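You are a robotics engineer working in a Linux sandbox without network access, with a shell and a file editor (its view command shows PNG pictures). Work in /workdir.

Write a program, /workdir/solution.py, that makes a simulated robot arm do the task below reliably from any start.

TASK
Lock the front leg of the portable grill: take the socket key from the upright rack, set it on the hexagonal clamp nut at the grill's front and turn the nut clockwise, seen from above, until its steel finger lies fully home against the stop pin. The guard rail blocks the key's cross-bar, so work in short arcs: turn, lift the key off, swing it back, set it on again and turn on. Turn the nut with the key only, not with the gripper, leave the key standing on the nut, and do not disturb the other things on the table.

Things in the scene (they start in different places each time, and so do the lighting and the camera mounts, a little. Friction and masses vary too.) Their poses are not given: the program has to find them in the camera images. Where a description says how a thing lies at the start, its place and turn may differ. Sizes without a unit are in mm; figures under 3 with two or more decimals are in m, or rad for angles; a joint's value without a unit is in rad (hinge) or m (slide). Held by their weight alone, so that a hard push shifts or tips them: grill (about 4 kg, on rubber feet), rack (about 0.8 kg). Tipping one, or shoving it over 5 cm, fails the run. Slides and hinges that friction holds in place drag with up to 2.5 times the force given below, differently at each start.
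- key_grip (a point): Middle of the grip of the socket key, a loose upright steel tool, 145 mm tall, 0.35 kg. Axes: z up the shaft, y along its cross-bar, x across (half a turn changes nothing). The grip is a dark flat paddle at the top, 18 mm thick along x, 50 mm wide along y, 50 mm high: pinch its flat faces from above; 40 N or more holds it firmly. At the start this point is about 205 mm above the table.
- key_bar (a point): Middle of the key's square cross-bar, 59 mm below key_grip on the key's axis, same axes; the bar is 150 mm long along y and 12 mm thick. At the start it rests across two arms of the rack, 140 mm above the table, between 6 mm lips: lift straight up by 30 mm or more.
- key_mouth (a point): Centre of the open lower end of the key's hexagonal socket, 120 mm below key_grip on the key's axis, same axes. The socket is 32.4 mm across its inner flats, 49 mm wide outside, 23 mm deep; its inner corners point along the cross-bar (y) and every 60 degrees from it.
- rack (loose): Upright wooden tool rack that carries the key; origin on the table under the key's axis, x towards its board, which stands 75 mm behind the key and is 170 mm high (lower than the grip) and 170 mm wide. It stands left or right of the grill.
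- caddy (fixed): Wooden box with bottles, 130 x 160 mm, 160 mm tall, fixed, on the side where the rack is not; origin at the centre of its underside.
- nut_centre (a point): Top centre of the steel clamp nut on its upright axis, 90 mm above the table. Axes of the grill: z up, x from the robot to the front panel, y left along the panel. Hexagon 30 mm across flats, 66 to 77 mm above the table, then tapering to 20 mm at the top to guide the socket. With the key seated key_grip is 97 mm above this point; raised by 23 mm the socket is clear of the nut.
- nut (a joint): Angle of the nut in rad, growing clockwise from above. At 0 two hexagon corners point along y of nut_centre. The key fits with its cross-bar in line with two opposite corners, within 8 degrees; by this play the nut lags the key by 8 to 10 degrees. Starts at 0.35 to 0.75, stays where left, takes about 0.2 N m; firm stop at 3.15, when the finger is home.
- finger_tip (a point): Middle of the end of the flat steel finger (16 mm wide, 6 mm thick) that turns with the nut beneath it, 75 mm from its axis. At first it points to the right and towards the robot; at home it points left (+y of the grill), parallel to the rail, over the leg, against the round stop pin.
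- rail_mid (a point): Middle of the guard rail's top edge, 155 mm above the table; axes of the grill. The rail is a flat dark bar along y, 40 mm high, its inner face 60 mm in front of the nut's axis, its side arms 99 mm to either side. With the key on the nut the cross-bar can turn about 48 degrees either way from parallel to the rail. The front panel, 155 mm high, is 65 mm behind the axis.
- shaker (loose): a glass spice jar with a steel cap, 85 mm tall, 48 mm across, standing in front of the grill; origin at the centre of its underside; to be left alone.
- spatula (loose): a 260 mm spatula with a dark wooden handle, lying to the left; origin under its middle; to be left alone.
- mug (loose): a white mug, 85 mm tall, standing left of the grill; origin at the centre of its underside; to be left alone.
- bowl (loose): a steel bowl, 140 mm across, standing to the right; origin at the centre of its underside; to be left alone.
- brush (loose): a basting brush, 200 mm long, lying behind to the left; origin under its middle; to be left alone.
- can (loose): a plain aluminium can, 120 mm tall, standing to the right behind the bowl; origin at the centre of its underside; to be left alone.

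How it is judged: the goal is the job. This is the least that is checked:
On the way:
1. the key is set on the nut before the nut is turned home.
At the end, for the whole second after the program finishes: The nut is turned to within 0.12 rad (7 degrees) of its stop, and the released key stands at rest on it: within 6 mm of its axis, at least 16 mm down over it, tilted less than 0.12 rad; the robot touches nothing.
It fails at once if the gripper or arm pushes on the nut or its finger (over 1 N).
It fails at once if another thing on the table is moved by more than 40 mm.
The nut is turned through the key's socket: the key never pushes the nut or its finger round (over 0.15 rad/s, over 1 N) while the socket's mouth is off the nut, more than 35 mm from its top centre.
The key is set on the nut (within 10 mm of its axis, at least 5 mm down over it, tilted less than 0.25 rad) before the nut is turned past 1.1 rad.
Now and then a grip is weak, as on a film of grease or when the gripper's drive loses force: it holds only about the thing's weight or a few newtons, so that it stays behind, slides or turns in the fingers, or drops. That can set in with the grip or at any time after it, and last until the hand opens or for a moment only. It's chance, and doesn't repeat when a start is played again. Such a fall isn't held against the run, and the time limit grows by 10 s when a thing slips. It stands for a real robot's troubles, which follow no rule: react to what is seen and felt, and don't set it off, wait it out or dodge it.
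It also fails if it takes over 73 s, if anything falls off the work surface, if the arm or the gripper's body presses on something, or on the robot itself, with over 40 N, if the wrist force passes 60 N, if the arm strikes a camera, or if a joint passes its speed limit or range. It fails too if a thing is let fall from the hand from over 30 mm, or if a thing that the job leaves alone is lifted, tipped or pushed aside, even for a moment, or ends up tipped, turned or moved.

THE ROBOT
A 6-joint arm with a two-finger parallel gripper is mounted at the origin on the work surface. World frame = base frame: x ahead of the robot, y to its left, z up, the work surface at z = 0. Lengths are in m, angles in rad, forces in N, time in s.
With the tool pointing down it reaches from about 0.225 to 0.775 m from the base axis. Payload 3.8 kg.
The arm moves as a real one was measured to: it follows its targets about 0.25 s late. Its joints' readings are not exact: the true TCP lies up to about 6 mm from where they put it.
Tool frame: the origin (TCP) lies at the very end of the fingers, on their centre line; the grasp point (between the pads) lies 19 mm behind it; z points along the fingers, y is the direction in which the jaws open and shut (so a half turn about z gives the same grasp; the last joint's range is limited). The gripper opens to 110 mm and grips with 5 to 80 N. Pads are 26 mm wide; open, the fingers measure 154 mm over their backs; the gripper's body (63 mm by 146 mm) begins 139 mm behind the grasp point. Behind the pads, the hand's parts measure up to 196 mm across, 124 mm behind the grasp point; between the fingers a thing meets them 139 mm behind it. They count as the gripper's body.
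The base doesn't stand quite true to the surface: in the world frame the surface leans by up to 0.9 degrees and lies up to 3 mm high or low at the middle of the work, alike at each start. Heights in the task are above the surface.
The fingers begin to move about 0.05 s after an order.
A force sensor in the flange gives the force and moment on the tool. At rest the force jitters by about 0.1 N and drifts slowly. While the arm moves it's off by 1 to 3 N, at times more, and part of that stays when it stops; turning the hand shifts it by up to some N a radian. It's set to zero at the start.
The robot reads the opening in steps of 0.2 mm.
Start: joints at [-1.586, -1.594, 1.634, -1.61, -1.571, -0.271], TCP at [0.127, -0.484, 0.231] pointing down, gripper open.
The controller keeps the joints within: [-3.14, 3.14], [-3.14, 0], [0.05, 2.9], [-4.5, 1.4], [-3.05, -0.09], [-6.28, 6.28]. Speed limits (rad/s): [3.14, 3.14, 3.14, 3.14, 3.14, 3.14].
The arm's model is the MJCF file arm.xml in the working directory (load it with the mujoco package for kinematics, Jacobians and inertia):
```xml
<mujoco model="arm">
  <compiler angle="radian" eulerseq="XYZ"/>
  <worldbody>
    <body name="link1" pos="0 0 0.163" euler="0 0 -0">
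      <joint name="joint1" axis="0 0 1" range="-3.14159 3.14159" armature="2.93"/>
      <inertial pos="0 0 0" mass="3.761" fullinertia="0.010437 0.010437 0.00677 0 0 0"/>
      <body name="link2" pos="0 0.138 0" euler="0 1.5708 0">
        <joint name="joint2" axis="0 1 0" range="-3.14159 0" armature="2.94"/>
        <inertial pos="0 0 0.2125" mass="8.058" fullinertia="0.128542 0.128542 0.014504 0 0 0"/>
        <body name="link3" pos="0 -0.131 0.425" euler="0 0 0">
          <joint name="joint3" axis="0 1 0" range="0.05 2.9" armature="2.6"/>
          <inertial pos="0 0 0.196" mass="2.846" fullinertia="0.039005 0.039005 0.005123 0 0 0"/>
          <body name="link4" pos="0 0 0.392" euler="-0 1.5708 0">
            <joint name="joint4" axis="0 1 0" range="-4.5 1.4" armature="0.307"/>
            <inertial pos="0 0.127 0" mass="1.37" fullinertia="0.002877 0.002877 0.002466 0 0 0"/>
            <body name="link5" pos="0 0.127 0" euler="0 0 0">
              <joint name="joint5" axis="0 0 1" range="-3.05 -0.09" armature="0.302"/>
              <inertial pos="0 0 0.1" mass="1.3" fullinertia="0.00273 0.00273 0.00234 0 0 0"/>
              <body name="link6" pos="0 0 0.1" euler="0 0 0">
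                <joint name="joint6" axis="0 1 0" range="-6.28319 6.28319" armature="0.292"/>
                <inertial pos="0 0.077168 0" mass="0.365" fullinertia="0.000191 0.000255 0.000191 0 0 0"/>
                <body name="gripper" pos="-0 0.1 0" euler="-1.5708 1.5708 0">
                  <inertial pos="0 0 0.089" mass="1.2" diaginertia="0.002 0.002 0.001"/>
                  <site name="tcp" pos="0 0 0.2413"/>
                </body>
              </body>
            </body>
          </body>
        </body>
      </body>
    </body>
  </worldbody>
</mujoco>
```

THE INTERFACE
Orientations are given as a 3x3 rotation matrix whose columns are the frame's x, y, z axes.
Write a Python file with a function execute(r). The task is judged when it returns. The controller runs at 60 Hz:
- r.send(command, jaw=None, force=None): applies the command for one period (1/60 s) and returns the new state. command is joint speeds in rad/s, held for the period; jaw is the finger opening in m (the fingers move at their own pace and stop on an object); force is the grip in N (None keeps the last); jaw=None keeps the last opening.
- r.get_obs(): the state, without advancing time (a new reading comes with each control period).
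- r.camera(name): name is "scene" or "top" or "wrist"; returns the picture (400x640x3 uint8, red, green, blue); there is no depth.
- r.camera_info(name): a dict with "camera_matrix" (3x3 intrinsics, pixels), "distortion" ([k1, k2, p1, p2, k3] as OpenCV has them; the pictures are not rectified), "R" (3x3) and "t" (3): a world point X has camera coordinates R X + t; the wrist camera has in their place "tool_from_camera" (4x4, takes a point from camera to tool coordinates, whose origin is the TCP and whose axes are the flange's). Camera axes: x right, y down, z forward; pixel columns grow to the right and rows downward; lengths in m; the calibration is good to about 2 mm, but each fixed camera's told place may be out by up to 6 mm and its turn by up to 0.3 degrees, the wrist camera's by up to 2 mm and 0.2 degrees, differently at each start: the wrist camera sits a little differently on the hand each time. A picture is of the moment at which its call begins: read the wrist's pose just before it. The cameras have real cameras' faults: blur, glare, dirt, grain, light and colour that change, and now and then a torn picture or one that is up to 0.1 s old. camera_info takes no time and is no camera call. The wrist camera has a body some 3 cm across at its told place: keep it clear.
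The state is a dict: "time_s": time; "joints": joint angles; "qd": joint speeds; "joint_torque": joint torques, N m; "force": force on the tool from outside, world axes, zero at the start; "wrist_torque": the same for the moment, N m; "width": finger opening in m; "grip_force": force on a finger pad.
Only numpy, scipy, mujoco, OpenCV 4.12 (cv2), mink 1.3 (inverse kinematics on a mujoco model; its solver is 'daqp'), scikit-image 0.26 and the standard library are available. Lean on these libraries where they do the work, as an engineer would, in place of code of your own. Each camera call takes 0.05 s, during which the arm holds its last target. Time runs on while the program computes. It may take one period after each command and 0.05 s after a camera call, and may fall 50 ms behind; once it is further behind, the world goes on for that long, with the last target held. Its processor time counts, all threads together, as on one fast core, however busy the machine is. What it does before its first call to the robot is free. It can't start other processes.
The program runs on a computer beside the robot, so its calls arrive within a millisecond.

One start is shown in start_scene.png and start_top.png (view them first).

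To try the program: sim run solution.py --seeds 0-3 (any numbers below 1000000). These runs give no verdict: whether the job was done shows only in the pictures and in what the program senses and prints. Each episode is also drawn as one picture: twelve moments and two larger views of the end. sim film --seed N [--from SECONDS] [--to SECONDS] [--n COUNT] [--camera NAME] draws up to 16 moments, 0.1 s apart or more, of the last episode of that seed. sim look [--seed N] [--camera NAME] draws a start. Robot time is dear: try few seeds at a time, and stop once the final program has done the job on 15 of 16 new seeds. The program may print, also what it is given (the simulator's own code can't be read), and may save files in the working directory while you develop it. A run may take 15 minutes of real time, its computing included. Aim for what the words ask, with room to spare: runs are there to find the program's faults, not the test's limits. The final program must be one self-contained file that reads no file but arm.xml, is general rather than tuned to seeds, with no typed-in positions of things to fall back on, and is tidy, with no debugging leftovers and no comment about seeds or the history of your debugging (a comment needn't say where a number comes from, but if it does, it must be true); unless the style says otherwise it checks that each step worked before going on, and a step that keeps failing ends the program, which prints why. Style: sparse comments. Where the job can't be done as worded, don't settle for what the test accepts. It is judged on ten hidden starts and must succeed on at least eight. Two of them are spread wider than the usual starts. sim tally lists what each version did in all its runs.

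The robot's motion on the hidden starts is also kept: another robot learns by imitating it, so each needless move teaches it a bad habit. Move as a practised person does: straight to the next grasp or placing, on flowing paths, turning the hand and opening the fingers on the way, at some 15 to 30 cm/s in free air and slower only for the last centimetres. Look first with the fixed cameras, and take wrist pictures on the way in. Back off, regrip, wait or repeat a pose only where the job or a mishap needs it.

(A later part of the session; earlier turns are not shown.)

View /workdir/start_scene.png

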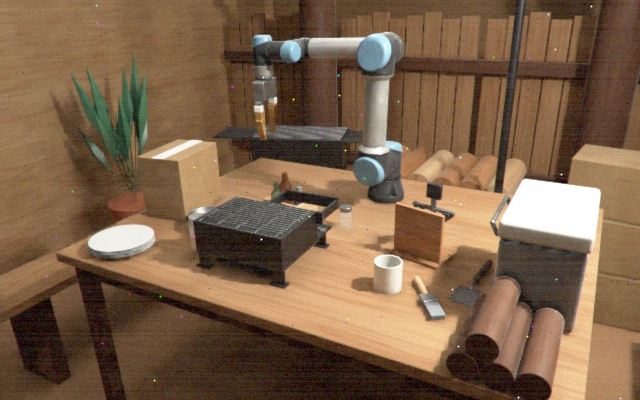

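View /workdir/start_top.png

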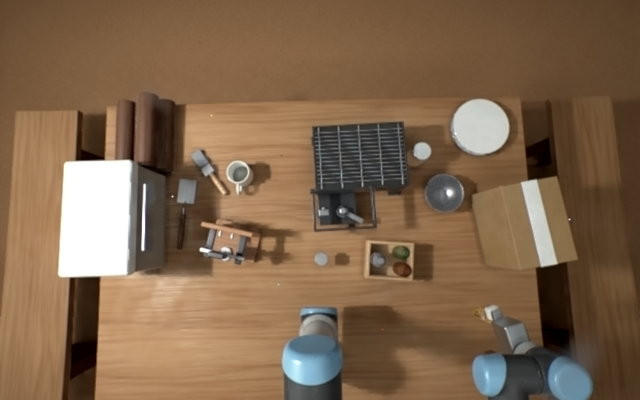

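```bash
cd /workdir; cat > dev/p1_vision.py <<'E'
"""Lock the grill's front leg: fetch the socket key and turn the clamp nut home in short arcs.

Poses are 4x4 matrices. The hand's frame sits at the TCP with the key's axes: x across the jaws,
y along the cross-bar, z up. Nut and key angles grow clockwise from the grill's y axis.
"""
from collections import deque
from itertools import product

import cv2
import mujoco
import numpy as np
from scipy.spatial import ConvexHull
from scipy.spatial.transform import Rotation

cv2.setNumThreads(1)

MM, DEG, DT = 1e-3, np.pi / 180, 1 / 60
TOOL_AXES = np.array([[0, 1, 0, 0], [1, 0, 0, 0], [0, 0, -1, 0], [0, 0, 0, 1.0]])


class Failure(Exception):
    pass


def frame(position=(0, 0, 0), yaw=0.0):
    pose = np.eye(4)
    c, s = np.cos(yaw), np.sin(yaw)
    pose[:2, :2] = [[c, -s], [s, c]]
    pose[:3, 3] = position
    return pose


def moved(pose, points):
    return points @ pose[:3, :3].T + pose[:3, 3]


def nudged(pose, step):
    change = frame(step[:3])
    change[:3, :3] = Rotation.from_rotvec(step[3:]).as_matrix()
    return pose @ change


def gap(a, b):
    change = np.linalg.inv(a) @ b
    return np.r_[change[:3, 3], Rotation.from_matrix(change[:3, :3]).as_rotvec()]


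def yaw_of(pose):
    return np.arctan2(-pose[0, 1], pose[1, 1])


def level(pose):
    return frame(pose[:3, 3], yaw_of(pose))


def raised(pose, height):
    return frame((0, 0, height)) @ pose


def wrapped(angle, period=2 * np.pi):
    return (angle + period / 2) % period - period / 2


def span(half, count):
    return np.linspace(-half, half, count)


# ---------------------------------------------------------------- shapes

def box(x0, x1, y0, y1, z0, z1):
    return np.array(list(product((x0, x1), (y0, y1), (z0, z1))), float)


def drum(radius, z0, z1, sides=12):
    angles = 2 * np.pi * np.arange(sides) / sides
    return np.array([(radius * np.sin(a), radius * np.cos(a), z) for a in angles for z in (z0, z1)])


class Shape:
    """Convex parts: (corners in mm, spacing of edge points in mm or 0 for none, brighter than its ground)."""

    def __init__(self, parts):
        rows, planes = [], []
        for corners, spacing, bright in parts:
            hull = ConvexHull(corners * MM)
            planes.append(np.unique(hull.equations.round(6), axis=0))
            for i, j in product(range(len(hull.simplices)), range(3)):
                k = hull.neighbors[i, j]
                face1, face2 = hull.equations[i, :3], hull.equations[k, :3]
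                if spacing and k > i and face1 @ face2 < 0.999:
                    a, b = hull.points[np.delete(hull.simplices[i], j)]
                    length = np.linalg.norm(b - a)
                    along = (b - a) / length
                    count = round(length / (spacing * MM) * (0.3 if abs(along[2]) > 0.9 else 1))
                    rows += [np.r_[a + (b - a) * (n + 0.5) / count, along, face1, face2, bright] for n in range(count)]
        rows = np.array(rows).reshape(-1, 13)
        self.points, self.along, self.face1, self.face2 = np.split(rows[:, :12], 4, axis=1)
        self.bright = rows[:, 12] > 0
        self.planes = np.vstack(planes)
        self.starts = np.cumsum([0] + [len(p) for p in planes[:-1]])

    def hides(self, points, eye, margin):
        normal, offset = self.planes[:, :3], self.planes[:, 3:] - margin
        height, rate = normal @ points.T + offset, normal @ (eye - points).T
        t = -height / np.where(np.abs(rate) < 1e-9, 1e-9, rate)
        enter = np.maximum.reduceat(np.where(rate <= -1e-9, t, 0), self.starts)
        leave = np.minimum.reduceat(np.where(rate > -1e-9, t, 1), self.starts)
        return (np.maximum(enter, 0) < leave).any(0)


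JAW = Shape([(np.vstack([box(0, 2, -11, 11, 0, 1), box(0, 35, -13, 13, 80, 81), box(0, 45, -14, 14, 125, 130)]), 0, 0)])
KEY_PARTS = [(box(-8.3, 8.3, -23.5, 23.5, -25, 23), 3, 0), (box(-6, 6, -75, 75, -65, -53), 4, 0),
             (box(-5, 5, -75.01, 75.01, -64, -54), 1.5, 0), (drum(23, -120, -88), 4, 0), (drum(8, -88, -25, 6), 0, 0)]
KEY = Shape(KEY_PARTS)
RACKED_KEY = Shape(KEY_PARTS + [(box(-22, 75, y - 9, y + 9, -77, -65), 7, 0) for y in (-52, 52)]
                   + [(box(75, 87, -85, 85, -195, -35), 14, 0)])
GRILL_PARTS = [(box(-66, -60, -102, 102, 25, 65), 9, 0), (box(-66, 65, 96, 102, 25, 65), 9, 0),
               (box(-66, 65, -102, -96, 25, 65), 9, 0), (box(65, 285, -217, 86, -40, 65), 14, 0),
               (box(-44, 65, -51, 84, -46, -40), 9, 0), (drum(22, -34, -24), 12, 1), (drum(11.5, -24, 0, 6), 0, 0)]
GRILL_PARTS += [(box(70, 280, y - 2, y + 2, 65.5, 67), 25, 1) for y in 68 - 67.3 * np.arange(5)]
GRILL = Shape(GRILL_PARTS)
GRATED_GRILL = Shape(GRILL_PARTS + [(box(x - 2, x + 2, -213, 83, 69, 70), 50, 1) for x in 90 + 14.3 * np.arange(6)])
FINGER = Shape([(box(-8, 8, -76, -20, -31, -25), 3, 1), (drum(22, -34, -24), 0, 0)])

# Seen from above: rectangles (x0, x1, y0, y1 in mm, greyness, darkness); the first is the table around.
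GRILL_PATTERN = [(-90, 300, -240, 125, 0, 0), (65, 285, -218, 87, 1, 0.7), (-66, 65, -102, 102, 0.7, 0.8),
                 (-60, 55, -96, -50, 0.1, 0.3), (-55, 65, -50, 85, 1, 0.9), (-60, -55, -96, 96, 0.3, 0.3)]
RACK_PATTERN = [(-35, 100, -95, 95, 0, 0), (-18, 75, 41, 61, 0.9, 0.7), (-18, 75, -61, -41, 0.9, 0.7),
                (-7, 7, -77, 77, 1, 0.1), (-18, 18, -20, 20, 0.9, 0.1), (76, 90, -88, 88, -0.2, -0.1)]


# ---------------------------------------------------------------- vision

class View:
    """A picture with its camera, and the fitting of shapes' outlines to its edges."""

    def __init__(self, picture, info, hand=None, jaw=None):
        self.hand = hand
        self.matrix = np.asarray(info["camera_matrix"], float)
        self.distortion = np.asarray(info["distortion"], float)
        if hand is None:
            self.from_world = frame(info["t"])
            self.from_world[:3, :3] = info["R"]
            self.fingers, self.last_row = [], 392
        else:
            picture = cv2.medianBlur(picture, 3)
            self.from_world = np.linalg.inv(hand @ TOOL_AXES @ info["tool_from_camera"])
            self.fingers = [(JAW, hand @ frame(yaw=yaw) @ frame((jaw / 2, 0, 0))) for yaw in (0, np.pi)]
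            self.last_row = 325
        self.picture = picture.astype(np.float32)
        self.eye = np.linalg.inv(self.from_world)[:3, 3]

    def project(self, points):
        c = moved(self.from_world, points)
        x, y = c[..., 0] / c[..., 2], c[..., 1] / c[..., 2]
        k1, k2, p1, p2, k3 = self.distortion
        r2 = np.minimum(x * x + y * y, 1.5)
        radial = 1 + r2 * (k1 + r2 * (k2 + r2 * k3))
        u = x * radial + 2 * p1 * x * y + p2 * (r2 + 2 * x * x)
        v = y * radial + 2 * p2 * x * y + p1 * (r2 + 2 * y * y)
        return np.stack([u, v], -1) * np.diag(self.matrix)[:2] + self.matrix[:2, 2]

    def colours(self, pixels):
        return cv2.remap(self.picture, pixels.astype(np.float32), None, cv2.INTER_LINEAR,
                         borderMode=cv2.BORDER_REPLICATE)

    def outline(self, shape, pose, others=()):
        """Indices of the shape's edge points that lie on a silhouette which nothing hides."""
        eye = moved(np.linalg.inv(pose), self.eye)
        ray = eye - shape.points
        seen = np.flatnonzero((shape.face1 * ray).sum(1) * (shape.face2 * ray).sum(1) < 0)
        u, v = self.project(moved(pose, shape.points[seen])).T
        seen = seen[(u > 8) & (u < 632) & (v > 8) & (v < self.last_row)]
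        seen = seen[~shape.hides(shape.points[seen], eye, -0.0002)]
        for other, where in [*others, *self.fingers]:
            local = np.linalg.inv(where)
            seen = seen[~other.hides(moved(local @ pose, shape.points[seen]), moved(local, self.eye), 0.0015)]
        return seen

    def edges(self, shape, pose, seen, reach):
        """Edge strength across each outline point, and the point's motion in pixels per change of pose."""
        points = shape.points[seen]
        pixel = self.project(moved(pose, points))
        flow = (self.project(moved(pose, points[:, None] + 1e-4 * np.eye(3))) - pixel[:, None]) / 1e-4
        along = np.einsum("ni,nij->nj", shape.along[seen], flow)
        along /= np.linalg.norm(along, axis=1, keepdims=True)
        normal = along[:, ::-1] * [1, -1]
        shift = np.einsum("nij,nj->ni", flow, normal)
        outward = np.sign((shift * (shape.face1 + shape.face2)[seen]).sum(1))[:, None]
        normal, shift = normal * outward, shift * outward
        line = pixel[:, None] + np.arange(-reach - 1, reach + 2)[:, None] * normal[:, None]
        colour = sum(self.colours(line + side * along[:, None]) for side in (-1, 0, 1)) / 3
        change = colour[:, :-2] - colour[:, 2:]
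        strength = np.linalg.norm(change, axis=2)
        strength[shape.bright[seen, None] & (change[..., 2] < 0)] = 0
        return strength / (strength + 40), np.hstack([shift, np.cross(points, shift)])

    def search(self, shape, pose, others=(), **grid):
        """Best pose and its score among steps along the shape's axes (x, y, z, roll, pitch, yaw)."""
        seen = self.outline(shape, pose, others)
        if len(seen) < 10:
            return pose, 0.0
        axes = [grid.get(name, [0.0]) for name in ("x", "y", "z", "roll", "pitch", "yaw")]
        steps = np.stack(np.meshgrid(*axes), -1).reshape(-1, 6)
        reach = 40
        strength, jacobian = self.edges(shape, pose, seen, reach)
        strength = cv2.GaussianBlur(strength, (5, 1), 0.9)
        index = np.clip(jacobian.astype(np.float32) @ steps.T.astype(np.float32) + reach + 0.5, 0, 2 * reach)
        scores = np.take_along_axis(strength, index.astype(np.intp), 1).mean(0)
        return nudged(pose, steps[scores.argmax()]), float(scores.max())

    def refine(self, shape, pose, freedom, others=()):
        """Robust fit to the nearest edges; returns the pose and the share of the outline found."""
        seen = self.outline(shape, pose, others)
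        if len(seen) < 10:
            return pose, 0.0
        start, stiffness, rows = pose, 1 / np.square(freedom), np.arange(len(seen))
        for window in (3.0, 2.0, 1.5, 1.2):
            strength, jacobian = self.edges(shape, pose, seen, 6)
            left, mid, right = strength[:, :-2], strength[:, 1:-1], strength[:, 2:]
            peaks = mid * ((mid >= left) & (mid > right)) * np.exp(-0.5 * (np.arange(-5, 6) / window) ** 2)
            best = peaks.argmax(1)
            a, b, c = left[rows, best], mid[rows, best], right[rows, best]
            error = best - 5 + np.clip(0.5 * (a - c) / np.minimum(a - 2 * b + c, -1e-6), -0.5, 0.5)
            pull, step = stiffness * gap(pose, start), np.zeros(6)
            for _ in range(4):
                weight = (peaks[rows, best] > 0) * b / (1 + ((error - jacobian @ step) / (0.5 * window)) ** 2) ** 2
                weighted = jacobian.T * weight
                step = np.linalg.solve(weighted @ jacobian + np.diag(stiffness), weighted @ error + pull)
            pose = nudged(pose, step)
        return pose, float(np.mean((np.abs(error - jacobian @ step) < 1.2) & (b > 0.2)))


CELL = 0.003
AREA = np.stack(np.meshgrid(np.arange(0.03, 1.10, CELL), np.arange(-0.66, 0.66, CELL), indexing="ij"), -1)


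def plan_view(view, height):
    """Greyness and darkness, relative to the wooden table, mapped onto a level plane."""
    rgb = view.colours(view.project(np.dstack([AREA, np.full(AREA.shape[:2], height)])))
    log = np.log(cv2.GaussianBlur(rgb, (0, 0), 0.7) + 8)
    warmth, light = log[..., 0] - log[..., 2], log[..., 0]
    wood, grey = np.percentile(warmth[::4, ::4], [60, 5])
    plan = np.dstack([(wood - warmth) / (wood - grey), np.median(light[::4, ::4]) - light])
    return np.clip(plan, -0.3, 1).astype(np.float32)


def matches(plan, pattern, yaws, count):
    """The best few distinct places of a pattern in a plan view, as (score, x, y, yaw)."""
    image, found = cv2.pyrDown(plan), []
    for yaw in yaws:
        corners = moved(frame(yaw=yaw), box(*pattern[0][:4], 0, 0) * MM)
        low, high = corners.min(0), corners.max(0)
        x, y = np.meshgrid(np.arange(low[0], high[0], CELL), np.arange(low[1], high[1], CELL), indexing="ij")
        u, v = (np.cos(yaw) * x + np.sin(yaw) * y) / MM, (np.cos(yaw) * y - np.sin(yaw) * x) / MM
        template = np.zeros(x.shape + (2,), np.float32)
        for x0, x1, y0, y1, *value in pattern:
            template[(u > x0) & (u < x1) & (v > y0) & (v < y1)] = value
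        scores = cv2.matchTemplate(image, cv2.pyrDown(template), cv2.TM_CCOEFF_NORMED)
        for _ in range(count):
            i, j = np.unravel_index(scores.argmax(), scores.shape)
            found.append((scores[i, j], *(AREA[2 * i, 2 * j] - low[:2]), yaw))
            scores[max(i - 8, 0):i + 9, max(j - 8, 0):j + 9] = -1
    best = []
    for match in sorted(found, reverse=True):
        if all(np.hypot(match[1] - b[1], match[2] - b[2]) > 0.04 for b in best):
            best.append(match)
    return best[:count]


def survey(view):
    """Poses of the grill and the racked key and the nut's angle from the top camera, or None."""
    plan = plan_view(view, 0.15)
    likeness, x, y, yaw = matches(plan, GRILL_PATTERN, span(0.6, 13), 1)[0]
    grill = frame((x, y, 0.09), yaw)
    for reach, turn in ((0.03, 0.16), (0.016, 0.08), (0.007, 0.03)):
        grill, _ = view.search(GRILL, grill, x=span(reach, 17), y=span(reach, 17), yaw=span(turn, 11))
    finger, _ = view.search(FINGER, grill @ frame(yaw=-0.55), [(GRILL, grill)], yaw=span(0.45, 31))
    keys = []
    for score, x, y, yaw in matches(plan, RACK_PATTERN, span(1.1, 19), 4):
        key = frame((x, y, 0.205), yaw)
        for reach, turn in ((0.014, 0.15), (0.006, 0.06)):
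            key, fit = view.search(RACKED_KEY, key, x=span(reach, 13), y=span(reach, 13), yaw=span(turn, 9))
        if np.hypot(*(key - grill)[:2, 3]) > 0.13:
            keys.append((score + 2 * fit, key))
    score, key = max(keys, key=lambda k: k[0], default=(0, None))
    if likeness < 0.5 or score < 1.0:
        return None
    return grill, key, yaw_of(grill) - yaw_of(finger)


def standing_key(view, guess, shape, reach):
    """Pose of the upright key near a guess, or None."""
    key, _ = view.search(shape, guess, x=span(reach, 21), y=span(reach, 21), yaw=span(0.12, 7))
    key, _ = view.search(shape, key, x=span(0.003, 7), y=span(0.005, 11), z=span(0.016, 9), yaw=span(0.03, 3))
    key, found = view.refine(KEY, key, [0.005, 0.005, 0.004, 0.005, 0.005, 0.05])
    return key if found > 0.4 else None


def held_key(view, held):
    """Pose of the key in the hand, where it can slide and turn in the plane of the pads; or None."""
    guess = view.hand @ held
    key, score = view.search(KEY, guess, x=span(0.001, 3), y=span(0.001, 3))
    other = guess
    for y, z, roll in ((0.012, 0.036, 0.24), (0.004, 0.008, 0.06), (0.002, 0.003, 0.02)):
        other, rival = view.search(KEY, other, y=span(y, 13), z=span(z, 13), roll=span(roll, 13))
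    if rival > 1.12 * score:
        key = other
    key, found = view.refine(KEY, key, [0.002, 0.002, 0.001, 0.004, 0.004, 0.004])
    return np.linalg.inv(view.hand) @ key if found > 0.35 else None


def grill_pose(view, guess, others, reach):
    grill, _ = view.search(GRILL, guess, others, x=span(reach, 19), y=span(reach, 19), yaw=span(0.06, 7))
    grill, _ = view.search(GRILL, grill, others, x=span(0.004, 7), y=span(0.004, 7), z=span(0.016, 9),
                           yaw=span(0.015, 3))
    grill, found = view.refine(GRATED_GRILL, grill, [0.01, 0.01, 0.005, 0.005, 0.005, 0.1], others)
    return grill if found > 0.5 else None


def nut_angle(view, grill, others, low, high):
    """Angle of the nut's finger between two bounds, or None if it is not seen."""
    guesses = np.linspace(low, high, int((high - low) / 0.2) + 2)
    finger, _ = max((view.search(FINGER, grill @ frame(yaw=-a), others, yaw=span(0.1, 11)) for a in guesses),
                    key=lambda fit: fit[1])
    finger, found = view.refine(FINGER, finger, [1e-5] * 5 + [0.1], others)
    if found < 0.55 or len(view.outline(FINGER, finger, others)) < 20:
        return None
    return low + wrapped(yaw_of(grill) - yaw_of(finger) - low)
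E
cat > dev/p2_arm.py <<'E'


# ---------------------------------------------------------------- motion

def coordinates(pose):
    """Radius, bearing, height, yaw, pitch and roll: the space in which the hand's paths are laid."""
    x, y, z = pose[:3, 3]
    return np.r_[np.hypot(x, y), np.arctan2(y, x), z, Rotation.from_matrix(pose[:3, :3]).as_euler("ZYX")]


def pose_at(c):
    pose = frame((c[0] * np.cos(c[1]), c[0] * np.sin(c[1]), c[2]))
    pose[:3, :3] = Rotation.from_euler("ZYX", c[3:]).as_matrix()
    return pose


class Stroke:
    """A displacement at steady speed between two smooth ramps. Strokes that overlap add up."""

    def __init__(self, change, cruise, ramp):
        self.change, self.cruise, self.ramp, self.age = change, max(cruise, ramp), ramp, 0.0

    def left(self):
        return self.cruise + self.ramp - self.age

    def share(self, lead):
        total = 0.0
        for t, sign in ((self.age, 1), (self.age - self.cruise, -1)):
            u = min(max(t / self.ramp, 0), 1)
            total += sign * (self.ramp * (u ** 3 - u ** 4 / 2) + max(t - self.ramp, 0) + lead * u * u * (3 - 2 * u))
        return total / self.cruise


class Arm:
    LEAD = 0.08
    MAX_JOINT_SPEED = 2.2
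    SENSOR_TO_MOUTH = 0.34

    def __init__(self, robot):
        self.model = mujoco.MjModel.from_xml_path("arm.xml")
        self.data = mujoco.MjData(self.model)
        self.robot = robot
        self.wrenches, self.zero = deque(maxlen=12), np.zeros(6)
        self.read(robot.get_obs())
        self.target = np.array(self.state["joints"])
        self.base, self.strokes = coordinates(self.hand), []
        self.jaw = self.force = None

    def kinematics(self, joints):
        self.data.qpos[:] = joints
        mujoco.mj_kinematics(self.model, self.data)
        tool = frame(self.data.site_xpos[0])
        tool[:3, :3] = self.data.site_xmat[0].reshape(3, 3)
        return tool @ TOOL_AXES

    def read(self, state):
        self.state, self.hand = state, self.kinematics(state["joints"])
        self.wrenches.append(np.r_[state["force"], state["wrist_torque"]])

    def tick(self):
        for stroke in self.strokes:
            stroke.age += DT
        self.base = self.base + sum(s.change for s in self.strokes if s.left() <= 0)
        self.strokes = [s for s in self.strokes if s.left() > 0]
        wanted = pose_at(self.base + sum(s.change * s.share(self.LEAD) for s in self.strokes))
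        joints, jacobian = self.target.copy(), np.zeros((6, 6))
        for _ in range(2):
            pose = self.kinematics(joints)
            mujoco.mj_comPos(self.model, self.data)
            mujoco.mj_jacSite(self.model, self.data, jacobian[:3], jacobian[3:], 0)
            error = np.r_[(wanted - pose)[:3, 3], Rotation.from_matrix(wanted[:3, :3] @ pose[:3, :3].T).as_rotvec()]
            joints += np.linalg.solve(jacobian.T @ jacobian + 1e-5 * np.eye(6), jacobian.T @ error)
        speeds = (np.clip(joints, *(self.model.jnt_range + [0.02, -0.02]).T) - self.target) / DT
        speeds /= max(1, np.abs(speeds).max() / self.MAX_JOINT_SPEED)
        self.target += speeds * DT
        self.read(self.robot.send(speeds, jaw=self.jaw, force=self.force))

    def goal(self):
        return pose_at(self.base + sum(s.change for s in self.strokes))

    def move(self, pose, speed=0.28, turn=1.3, ramp=0.35):
        """Start a stroke that takes the hand on from its present goal to the pose."""
        start, end = coordinates(self.goal()), coordinates(pose)
        change = end - start
        change[3:] = wrapped(change[3:])
        length = np.linalg.norm(change[:3] * [1, (start[0] + end[0]) / 2, 1])
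        stroke = Stroke(change, max(length / speed, np.linalg.norm(change[3:]) / turn), ramp)
        self.strokes.append(stroke)
        return stroke

    def shift(self, velocity, spin=0.0):
        pose = pose_at(self.base)
        self.base = coordinates(frame(pose[:3, 3] + velocity * DT, spin * DT) @ frame(-pose[:3, 3]) @ pose)

    def halt(self):
        self.base, self.strokes = coordinates(self.hand), []

    def until(self, done, timeout=6.0):
        for _ in range(round(timeout / DT)):
            if done():
                return True
            self.tick()
        return done()

    def wait(self, seconds):
        self.until(lambda: False, seconds)

    def near(self, distance=0.0015, angle=1 * DEG):
        rest = gap(self.hand, self.goal())
        return np.linalg.norm(rest[:3]) < distance and np.linalg.norm(rest[3:]) < angle

    def over(self, pose, distance):
        return np.hypot(*(self.hand - pose)[:2, 3]) < distance

    def tare(self):
        self.zero = np.mean(self.wrenches, axis=0)

    def load(self):
        """Force at the key's mouth and moment about the upright. The moments give the side forces best."""
        w = np.mean(list(self.wrenches)[-2:], axis=0) - self.zero
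        return np.array([-w[4] / self.SENSOR_TO_MOUTH, w[3] / self.SENSOR_TO_MOUTH, w[2], w[5]])

    def give_way(self):
        side = self.load()[:2]
        size = np.linalg.norm(side)
        if size > 1.0:
            self.shift(np.r_[side / size * min(0.001 * (size - 1.0), 0.008), 0])

    def look(self, camera="wrist"):
        self.read(self.robot.get_obs())
        picture, info = self.robot.camera(camera), self.robot.camera_info(camera)
        return View(picture, info, self.hand if camera == "wrist" else None, self.state["width"])
E
cat > dev/p3_job.py <<'E'


# ---------------------------------------------------------------- the job

HELD = frame((0, 0, 0.022))
SEAT_HEIGHT = 0.097
LIFT_OFF = 0.028
CARRY_HEIGHT = 0.312
GRIP_FORCE, OPENING = 50.0, 0.06
HOME, PLAY, SIXTH = 3.15, 9 * DEG, 60 * DEG
ARC_END, ARC_LIMIT = 35 * DEG, 41 * DEG


class Job:
    def __init__(self, robot):
        self.arm = Arm(robot)
        self.held = HELD
        self.seat_height = None

    def run(self):
        for _ in range(3):
            found = survey(self.arm.look("top"))
            if found:
                break
        else:
            raise Failure("the top camera does not show the grill and the racked key")
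        self.grill, key, self.nut = found
        self.fetch(key)
        self.carry()
        for _ in range(9):
            self.set_on()
            if self.turn():
                return self.let_go()
            self.swing_back()
        raise Failure("the nut does not come home")

    # ------------------------------------------------------------ geometry

    def key(self):
        return self.arm.hand @ self.held

    def key_angle(self):
        return wrapped(yaw_of(self.grill) - yaw_of(self.key()))

    def entry_angle(self):
        """The key angle that fits the nut and leaves the longest arc."""
        first = -ARC_LIMIT - 3 * DEG
        return max((self.nut - first) % SIXTH + first, -ARC_LIMIT)

    def on_nut(self, angle, height):
        """Hand pose that has the key on the nut's axis, at a height above its seat."""
        return self.grill @ frame((0, 0, SEAT_HEIGHT + height), -angle) @ np.linalg.inv(self.held)

    def turned(self, angle):
        """The hand's goal, turned about the key's axis to a key angle."""
        key = self.arm.goal() @ self.held
        return frame(key[:3, 3], yaw_of(self.grill) - angle) @ np.linalg.inv(self.held)

    def height(self):
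        return self.key()[2, 3] - self.grill[2, 3] - SEAT_HEIGHT

    # ------------------------------------------------------------ looking

    def see_key(self, view):
        """Updates the key's pose in the hand; true if it still is where it was."""
        held = held_key(view, self.held)
        if held is None:
            return False
        change = gap(self.held, held)
        steady = np.linalg.norm(change[:3]) < 0.005 and abs(change[3]) < 3 * DEG
        if not steady:
            print(f"the key has slipped by {change[2] / MM:.0f} mm and {change[3] / DEG:.0f} degrees")
        self.held = held
        return steady

    def see_grill(self, view, reach, low, high):
        others = [(KEY, view.hand @ self.held)]
        grill = grill_pose(view, self.grill, others, reach)
        if grill is not None:
            angle = nut_angle(view, grill, others, low, high)
            if angle is not None:
                self.nut = angle
        return grill

    # ------------------------------------------------------------ steps

    def fetch(self, key):
        arm = self.arm
        grasp = key @ np.linalg.inv(HELD)
        above = raised(grasp, 0.105)
        arm.jaw = OPENING
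        arm.move(raised(arm.hand, above[2, 3] - arm.hand[2, 3]), speed=0.16, ramp=0.3)
        travel = arm.move(above, ramp=0.45)
        arm.until(lambda: travel.left() < 0.3)
        arm.move(grasp, speed=0.15)
        arm.until(lambda: arm.over(grasp, 0.004))
        seen = False
        for clearance in (0.07, 0.0, 0.0):
            found = standing_key(arm.look(), key, RACKED_KEY, 0.02)
            if found is not None:
                found[2, 3] = np.clip(found[2, 3], 0.198, 0.212)
                key = level(found)
                arm.move(key @ np.linalg.inv(HELD), ramp=0.2)
                if seen:
                    break
                seen = True
            arm.until(lambda: arm.hand[2, 3] < grasp[2, 3] + clearance, 0.2)
        if not seen:
            raise Failure("the wrist camera does not show the key in the rack")
        for _ in range(4):
            self.close()
            arm.move(raised(arm.goal(), CARRY_HEIGHT - key[2, 3]), speed=0.18)
            start = arm.hand[2, 3]
            arm.until(lambda: arm.hand[2, 3] > start + 0.025)
            if self.see_key(arm.look()) and self.firm():
                return
            raise Failure("slip in rack")
        raise Failure("the key keeps slipping")

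    def close(self):
        arm = self.arm
        arm.until(lambda: arm.near(0.004))
        arm.jaw, arm.force = 0.0, GRIP_FORCE
        arm.until(self.firm, 0.7)
        arm.wait(0.05)
        view = arm.look()
        key, _ = view.search(KEY, view.hand @ HELD, x=span(0.004, 9), y=span(0.008, 17), z=span(0.01, 11))
        key, _ = view.refine(KEY, key, [0.003, 0.003, 0.003, 0.004, 0.004, 0.004])
        self.held = np.linalg.inv(view.hand) @ key

    def firm(self):
        return 0.012 < self.arm.state["width"] < 0.02 and self.arm.state["grip_force"] > 0.6 * GRIP_FORCE

    def carry(self):
        arm = self.arm
        height = CARRY_HEIGHT - self.grill[2, 3] - SEAT_HEIGHT
        travel = arm.move(self.on_nut(self.entry_angle(), height), ramp=0.45)
        arm.until(lambda: travel.left() < 0.3)
        arm.move(self.on_nut(self.entry_angle(), LIFT_OFF + 0.004), speed=0.12)
        arm.until(lambda: arm.over(arm.goal(), 0.004))
        seen = 0
        for limit in (0.06, 0.04, 0.04, 0.04, 0.04):
            view = arm.look()
            self.see_key(view)
            grill = self.see_grill(view, 0.02, self.nut - 0.1, self.nut + 0.1)
            if grill is not None:
                self.grill, seen = level(grill), seen + 1
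                arm.move(self.on_nut(self.entry_angle(), LIFT_OFF + 0.004), ramp=0.2)
            if seen == 2:
                return
            arm.until(lambda: self.height() < limit - 0.015, 0.6)
        raise Failure("the wrist camera does not show the grill")

    def set_on(self):
        """Lower the key over the nut, giving way sideways, until it is felt or known to be seated."""
        arm = self.arm
        arm.tare()
        floor = -0.008 if self.seat_height is None else self.seat_height + 0.001
        slow = 0.004 if self.seat_height is None else floor
        arm.move(raised(arm.goal(), slow - (arm.goal() @ self.held)[2, 3] + self.grill[2, 3] + SEAT_HEIGHT),
                 speed=0.04, ramp=0.2)
        for _ in range(300):
            arm.give_way()
            if self.seat_height is None and self.height() < 0.012:
                arm.shift(np.array([0, 0, -0.008]))
            arm.tick()
            if arm.load()[2] > 5:
                arm.halt()
                break
            if self.height() < floor + 0.001:
                break
        if self.height() > 0.007:
            raise Failure(f"blocked {self.height()}")
        if self.seat_height is None:
            self.seat_height = self.height()
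            arm.move(raised(arm.goal(), 0.001), ramp=0.15)

    def turn(self):
        """One clockwise arc; true if it ended against the nut's stop."""
        arm = self.arm
        offset = round((self.nut - self.key_angle()) / SIXTH) * SIXTH
        stop = HOME + PLAY - offset
        last = stop < ARC_LIMIT - 10 * DEG
        end = stop - 8 * DEG if last else ARC_END
        arc = arm.move(self.turned(end), turn=1.1, ramp=0.3)
        if last:
            arm.until(lambda: arm.give_way() or arc.left() < 0.25)
            arm.move(self.turned(stop + 10 * DEG), turn=0.2, ramp=0.25)
        blocked = False
        while not arm.near(0.01, 2 * DEG):
            arm.give_way()
            arm.tick()
            if arm.load()[3] > 0.8:
                blocked = True
                arm.halt()
        self.before, self.nut = self.nut, max(self.nut, self.key_angle() + offset - PLAY)
        return blocked and self.nut > HOME - 8 * DEG

    def swing_back(self):
        arm = self.arm
        arm.move(raised(self.turned(self.key_angle() - PLAY), LIFT_OFF), speed=0.12, ramp=0.25)
        arm.until(lambda: self.height() > self.seat_height + 0.013)
        view = arm.look()
        self.see_key(view)
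        self.see_grill(view, 0.004, self.before, self.nut + 0.1)
        arm.move(self.on_nut(self.entry_angle(), self.seat_height + LIFT_OFF), turn=1.8, ramp=0.3)
        arm.until(lambda: arm.near(0.01, 6 * DEG))
        self.see_key(arm.look())

    def let_go(self):
        arm = self.arm
        arm.wait(0.1)
        key = self.key()
        arm.jaw = OPENING
        arm.until(lambda: arm.state["width"] > 0.035, 1.0)
        arm.move(raised(arm.goal(), 0.08), speed=0.18)
        arm.until(arm.near)
        key = standing_key(arm.look(), key, KEY, 0.008)
        if key is None or np.linalg.norm(gap(self.grill @ frame((0, 0, SEAT_HEIGHT)), key)[:3]) > 0.007:
            raise Failure("the nut is home, but the key is not seen seated on it")
        print("the nut is home and the key stands on it")


def execute(r):
    try:
        Job(r).run()
    except Failure as failure:
        print("stopped:", failure)
E
cat > dev/p4_dev.py <<'E'


import pickle as _pk, os as _os, time as _tm, traceback as _tb
_REC = dict(ticks=[], pics=[], fits=[], ev=[])
class _R:
    def __init__(s, r): s.r = r; s.t = 0
    def send(s, c, jaw=None, force=None):
        o = s.r.send(c, jaw=jaw, force=force); s.t = o['time_s']; _REC['ticks'].append((np.array(c), jaw, o)); return o
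    def get_obs(s): s.o = s.r.get_obs(); s.t = s.o['time_s']; return s.o
    def camera(s, n):
        p = s.r.camera(n); _REC['pics'].append((n, s.o, p, s.r.camera_info(n))); return p
    def camera_info(s, n): return s.r.camera_info(n)
_refine = View.refine
def _ref(self, shape, pose, freedom, others=()):
    p, f = _refine(self, shape, pose, freedom, others)
    _REC['fits'].append((len(_REC['pics']) - 1, [k for k, v in globals().items() if v is shape][0], p, f)); return p, f
View.refine = _ref
def _wrap(name):
    f = getattr(Job, name)
    def g(self, *a, **k):
        _REC['ev'].append((self.arm.robot.t, name, getattr(self, 'grill', None), self.held, getattr(self, 'nut', 0)))
        return f(self, *a, **k)
    setattr(Job, name, g)
for _n in list(vars(Job)):
    if _n in 'fetch close carry set_on turn swing_back let_go regrip feel_in recover'.split(): _wrap(_n)
def execute(r):
    R = _R(r); job = Job(R)
    try:
        job.run()
    except Failure as failure:
        print("stopped:", failure)
    except Exception:
        print(_tb.format_exc())
    _REC['end'] = R.t; a = job.arm
    a.wait(0.3); a.look()
    if PEEK and a.state['width'] > 0.03:
        a.move(raised(a.goal(), 0.03)); a.wait(0.3)
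        a.move(job.grill @ frame((-0.07, 0.07, 0.2))); a.until(a.near); a.look()
    n = len(_os.listdir('dev/rec')); print('rec', n, 'end %.1f' % _REC['end'], ' '.join('%s@%.1f' % (e[1], e[0]) for e in _REC['ev']))
    _pk.dump(_REC, open('dev/rec/%d.pkl' % n, 'wb'))
PEEK = True
E
mkdir -p dev/rec; cat > dev/build.sh <<'E'
cd /workdir; cat dev/p1_vision.py dev/p2_arm.py dev/p3_job.py > solution.py; cat solution.py dev/p4_dev.py > dev/devrun.py
E
sh dev/build.sh
cat > dev/show.py <<'E'
import sys,pickle; sys.path.insert(0,'/workdir')
from solution import *
import solution as S
np.set_printoptions(precision=1,suppress=True,linewidth=200)
sys.path.insert(0,'/workdir/dev'); from common import fk
def load(n): return pickle.load(open(f'/workdir/dev/rec/{n}.pkl','rb'))
def view(p): return View(p[2],p[3],fk(p[1]['joints'])@TOOL_AXES if p[0]=='wrist' else None,p[1]['width'])
def pr(T): return np.r_[T[:3,3]*1e3,Rotation.from_matrix(T[:3,:3]).as_euler('xyz',degrees=True)]
def draw(p,items,crop=(60,320,170,420),s=2):
    v=view(p);o=cv2.resize(p[2][...,::-1],None,fx=s,fy=s,interpolation=cv2.INTER_CUBIC)
    for name,pose in items:
        sh=getattr(S,name)
        for u in v.project(moved(pose,sh.points[v.outline(sh,pose)])):
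            cv2.circle(o,tuple((((u+.5)*s-.5)*16).astype(int)),14,dict(KEY=(0,200,0),FINGER=(255,0,0)).get(name,(0,0,255)),-1,cv2.LINE_AA,4)
    a,b,c,d=crop;o=o[int(a*s):int(b*s),int(c*s):int(d*s)].copy();cv2.putText(o,'%.2f'%p[1]['time_s'],(3,18),0,.6,(255,0,255),2);return o
def sheet(ims,n,path):
    ims=ims+[0*ims[0]]*(-len(ims)%n); cv2.imwrite(path,np.vstack([np.hstack(ims[i:i+n]) for i in range(0,len(ims),n)]))
def plot(R,path,t0=0,t1=99):
    T=[k for k in R['ticks'] if t0<=k[2]['time_s']<=min(t1,R['end'])];t=np.array([k[2]['time_s'] for k in T]);H=np.array([pr(fk(k[2]['joints'])@TOOL_AXES) for k in T])
    g=lambda n:np.array([k[2][n] for k in T]);sp=np.r_[0,np.linalg.norm(np.diff(H[:,:3],axis=0),axis=1)/np.diff(t)]
    rows=[('z',H[:,2:3]),('yaw',H[:,5:6]),('xy-end',np.clip(H[:,:2]-H[-1,:2],-8,8)),('speed',sp[:,None]),('F',g('force')),('M',g('wrist_torque')),('w,gf',np.c_[g('width')*1e3,g('grip_force')]),('cmd',np.array([k[0] for k in T]))]
    W,h=1600,150;im=np.full((h*len(rows),W,3),255,np.uint8);X=lambda x:(60+(x-t[0])/(t[-1]-t[0])*(W-70))
    for s in np.arange(np.ceil(t[0]),t[-1]): cv2.line(im,(int(X(s)),0),(int(X(s)),9999),(225,225,225));cv2.putText(im,'%d'%s,(int(X(s)),im.shape[0]-3),0,.4,(0,0,0))
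    for e in R['ev']: cv2.line(im,(int(X(e[0])),0),(int(X(e[0])),9999),(200,150,200));cv2.putText(im,e[1],(int(X(e[0])),10),0,.4,(120,0,120))
    for i,(n,Y) in enumerate(rows):
        lo,hi=Y.min(),Y.max()+1e-9;cv2.line(im,(0,i*h),(W,i*h),(0,0,0))
        for tx,y in(('%.2f'%hi,14),(n,h//2),('%.2f'%lo,h-4)):cv2.putText(im,tx,(0,i*h+y),0,.45,(0,0,0))
        for k in range(Y.shape[1]):cv2.polylines(im,[np.c_[X(t),i*h+h-5-(Y[:,k]-lo)/(hi-lo)*(h-10)].astype(np.int32)],False,[(0,0,220),(0,150,0),(220,0,0),(0,150,200),(150,0,150),(0,0,0)][k],1,cv2.LINE_AA)
    cv2.imwrite(path,im)
def fits(R):
    for i,n,p,f in R['fits']:
        P=R['pics'][i];print(i,'%.2f'%P[1]['time_s'],n[:6],'%.2f'%f,pr(p),pr(np.linalg.inv(view(P).hand)@p) if n=='KEY' else '')
if __name__=='__main__':
    R=load(sys.argv[1]);fits(R);plot(R,'/tmp/b.png',*map(float,sys.argv[2:]))
    sheet([draw(p,[(f[1],f[2]) for f in R['fits'] if f[0]==i],s=1.5) for i,p in enumerate(R['pics']) if p[0]=='wrist'],5,'/tmp/a.png')
E
sim run dev/devrun.py --seeds 0; python dev/show.py 0
```

View /tmp/a.png

View /tmp/b.png

```text
seed 0: ran (27.42 s, 0.2 s of it while the program computed)
  peaks (forces smoothed over 0.04 s; joint_speed as a share of its limit): {'wrist_N': 16.82, 'joint_speed': 0.56}
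  printed:
    stopped: blocked 0.017069434124564284
    rec 0 end 25.8 fetch@0.0 close@1.7 carry@3.1 set_on@6.0 turn@8.4 swing_back@9.8 set_on@11.1 turn@12.2 swing_back@13.7 set_on@15.1 turn@16.1 swing_back@18.5 set_on@19.0 turn@19.6 swing_back@21.7 set_on@22.1 turn@23.2 swing_back@25.2 set_on@25.7
seed 0 drawn, picture: /workdir/pics/film_3_0.png
1 run
1 1.55 KEY 0.85 [ 278.  -342.8  198.     0.    -0.2   -9.1] [  4.3   2.3 -75.9   0.1  -0.2  -0.4]
2 1.73 KEY 0.75 [ 277.4 -343.2  198.     0.    -0.2   -9.3] [  2.6  -0.9 -54.2   0.   -0.2  -0.3]
3 2.62 KEY 0.74 [ 277.8 -343.2  197.3   -0.    -0.    -9.3] [ 0.4  0.1 20.7  0.  -0.   0. ]
4 3.13 KEY 0.75 [ 277.8 -343.2  223.2    0.1    0.    -9.3] [ 0.4  0.2 20.8  0.  -0.   0. ]
5 5.40 KEY 0.81 [633.6 -86.6 297.    0.    0.   18. ] [ 0.5 -0.9 20.6  0.  -0.   0. ]
5 5.40 GRATED 0.68 [636.1 -86.2  90.2   0.1   0.1  -9.6] 
5 5.40 FINGER 0.91 [636.1 -86.2  90.2   0.    0.1 -40.2] 
6 6.03 KEY 0.72 [635.9 -86.2 231.2   0.1   0.   19.6] [ 0.3 -1.  20.3  0.  -0.  -0. ]
6 6.03 GRATED 0.53 [635.6 -86.7  92.6   0.1  -0.   -8.9] 
6 6.03 FINGER 0.78 [635.6 -86.7  92.6   0.1   0.  -39.9] 
7 10.15 KEY 0.77 [638.  -87.2 196.8  -0.    0.1 -38.7] [ 0.5 -0.9 20.5  0.  -0.   0. ]
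7 10.15 GRATED 0.68 [635.7 -86.8  95.    0.1   0.   -8.7] 
7 10.15 FINGER 0.60 [635.7 -86.8  95.    0.    0.1 -85.7] 
8 11.13 KEY 0.58 [635.6 -86.8 210.7   0.1   0.1  26.4] [ 0.4 -0.9 20.4  0.  -0.   0. ]
9 14.12 KEY 0.76 [638.  -87.  197.   -0.    0.1 -38.6] [ 0.5 -0.8 20.7  0.  -0.   0.1]
9 14.12 GRATED 0.70 [635.6 -86.9  92.    0.1   0.   -9.7] 
9 14.12 FINGER 0.81 [ 635.6  -86.9   92.    -0.1    0.  -149.6] 
10 15.08 KEY 0.61 [635.7 -87.  210.7   0.1   0.1  25.2] [ 0.4 -1.  20.5  0.   0.   0.1]
11 18.90 KEY 0.70 [637.4 -87.3 196.6  -0.    0.  -23.1] [ 0.6 -1.1 20.6  0.  -0.   0.1]
11 18.90 GRATED 0.73 [635.7 -87.   91.3   0.1   0.   -9.6] 
11 18.90 FINGER 0.11 [ 635.7  -87.    91.3   -0.1    0.  -157.2] 
12 18.97 KEY 0.69 [637.5 -87.3 202.3  -0.   -0.1 -21.1] [ 0.5 -1.2 20.6 -0.  -0.1  0.1]
13 21.87 KEY 0.69 [636.  -86.5 196.3  -0.   -0.  -27.5] [ 0.5 -1.1 20.6 -0.  -0.1  0.1]
13 21.87 GRATED 0.77 [635.5 -87.1  91.4   0.1   0.   -9.6] 
13 21.87 FINGER 0.00 [635.5 -87.1  91.4  -0.1  -0.  161.8] 
14 22.12 KEY 0.67 [635.7 -86.3 208.3  -0.1   0.  -23.1] [ 0.5 -1.1 20.8 -0.1 -0.1  0.1]
15 25.63 KEY 0.71 [637.5 -87.5 196.7  -0.    0.1 -23.2] [ 0.5 -1.  21.  -0.1 -0.1  0.1]
15 25.63 GRATED 0.74 [635.7 -87.   91.3   0.1   0.   -9.6] 
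15 25.63 FINGER 0.00 [635.7 -87.   91.3  -0.1  -0.1 161.7] 
16 25.70 KEY 0.71 [637.6 -87.5 202.5  -0.1   0.  -21.2] [ 0.4 -1.1 21.1 -0.1 -0.2  0.1]
```

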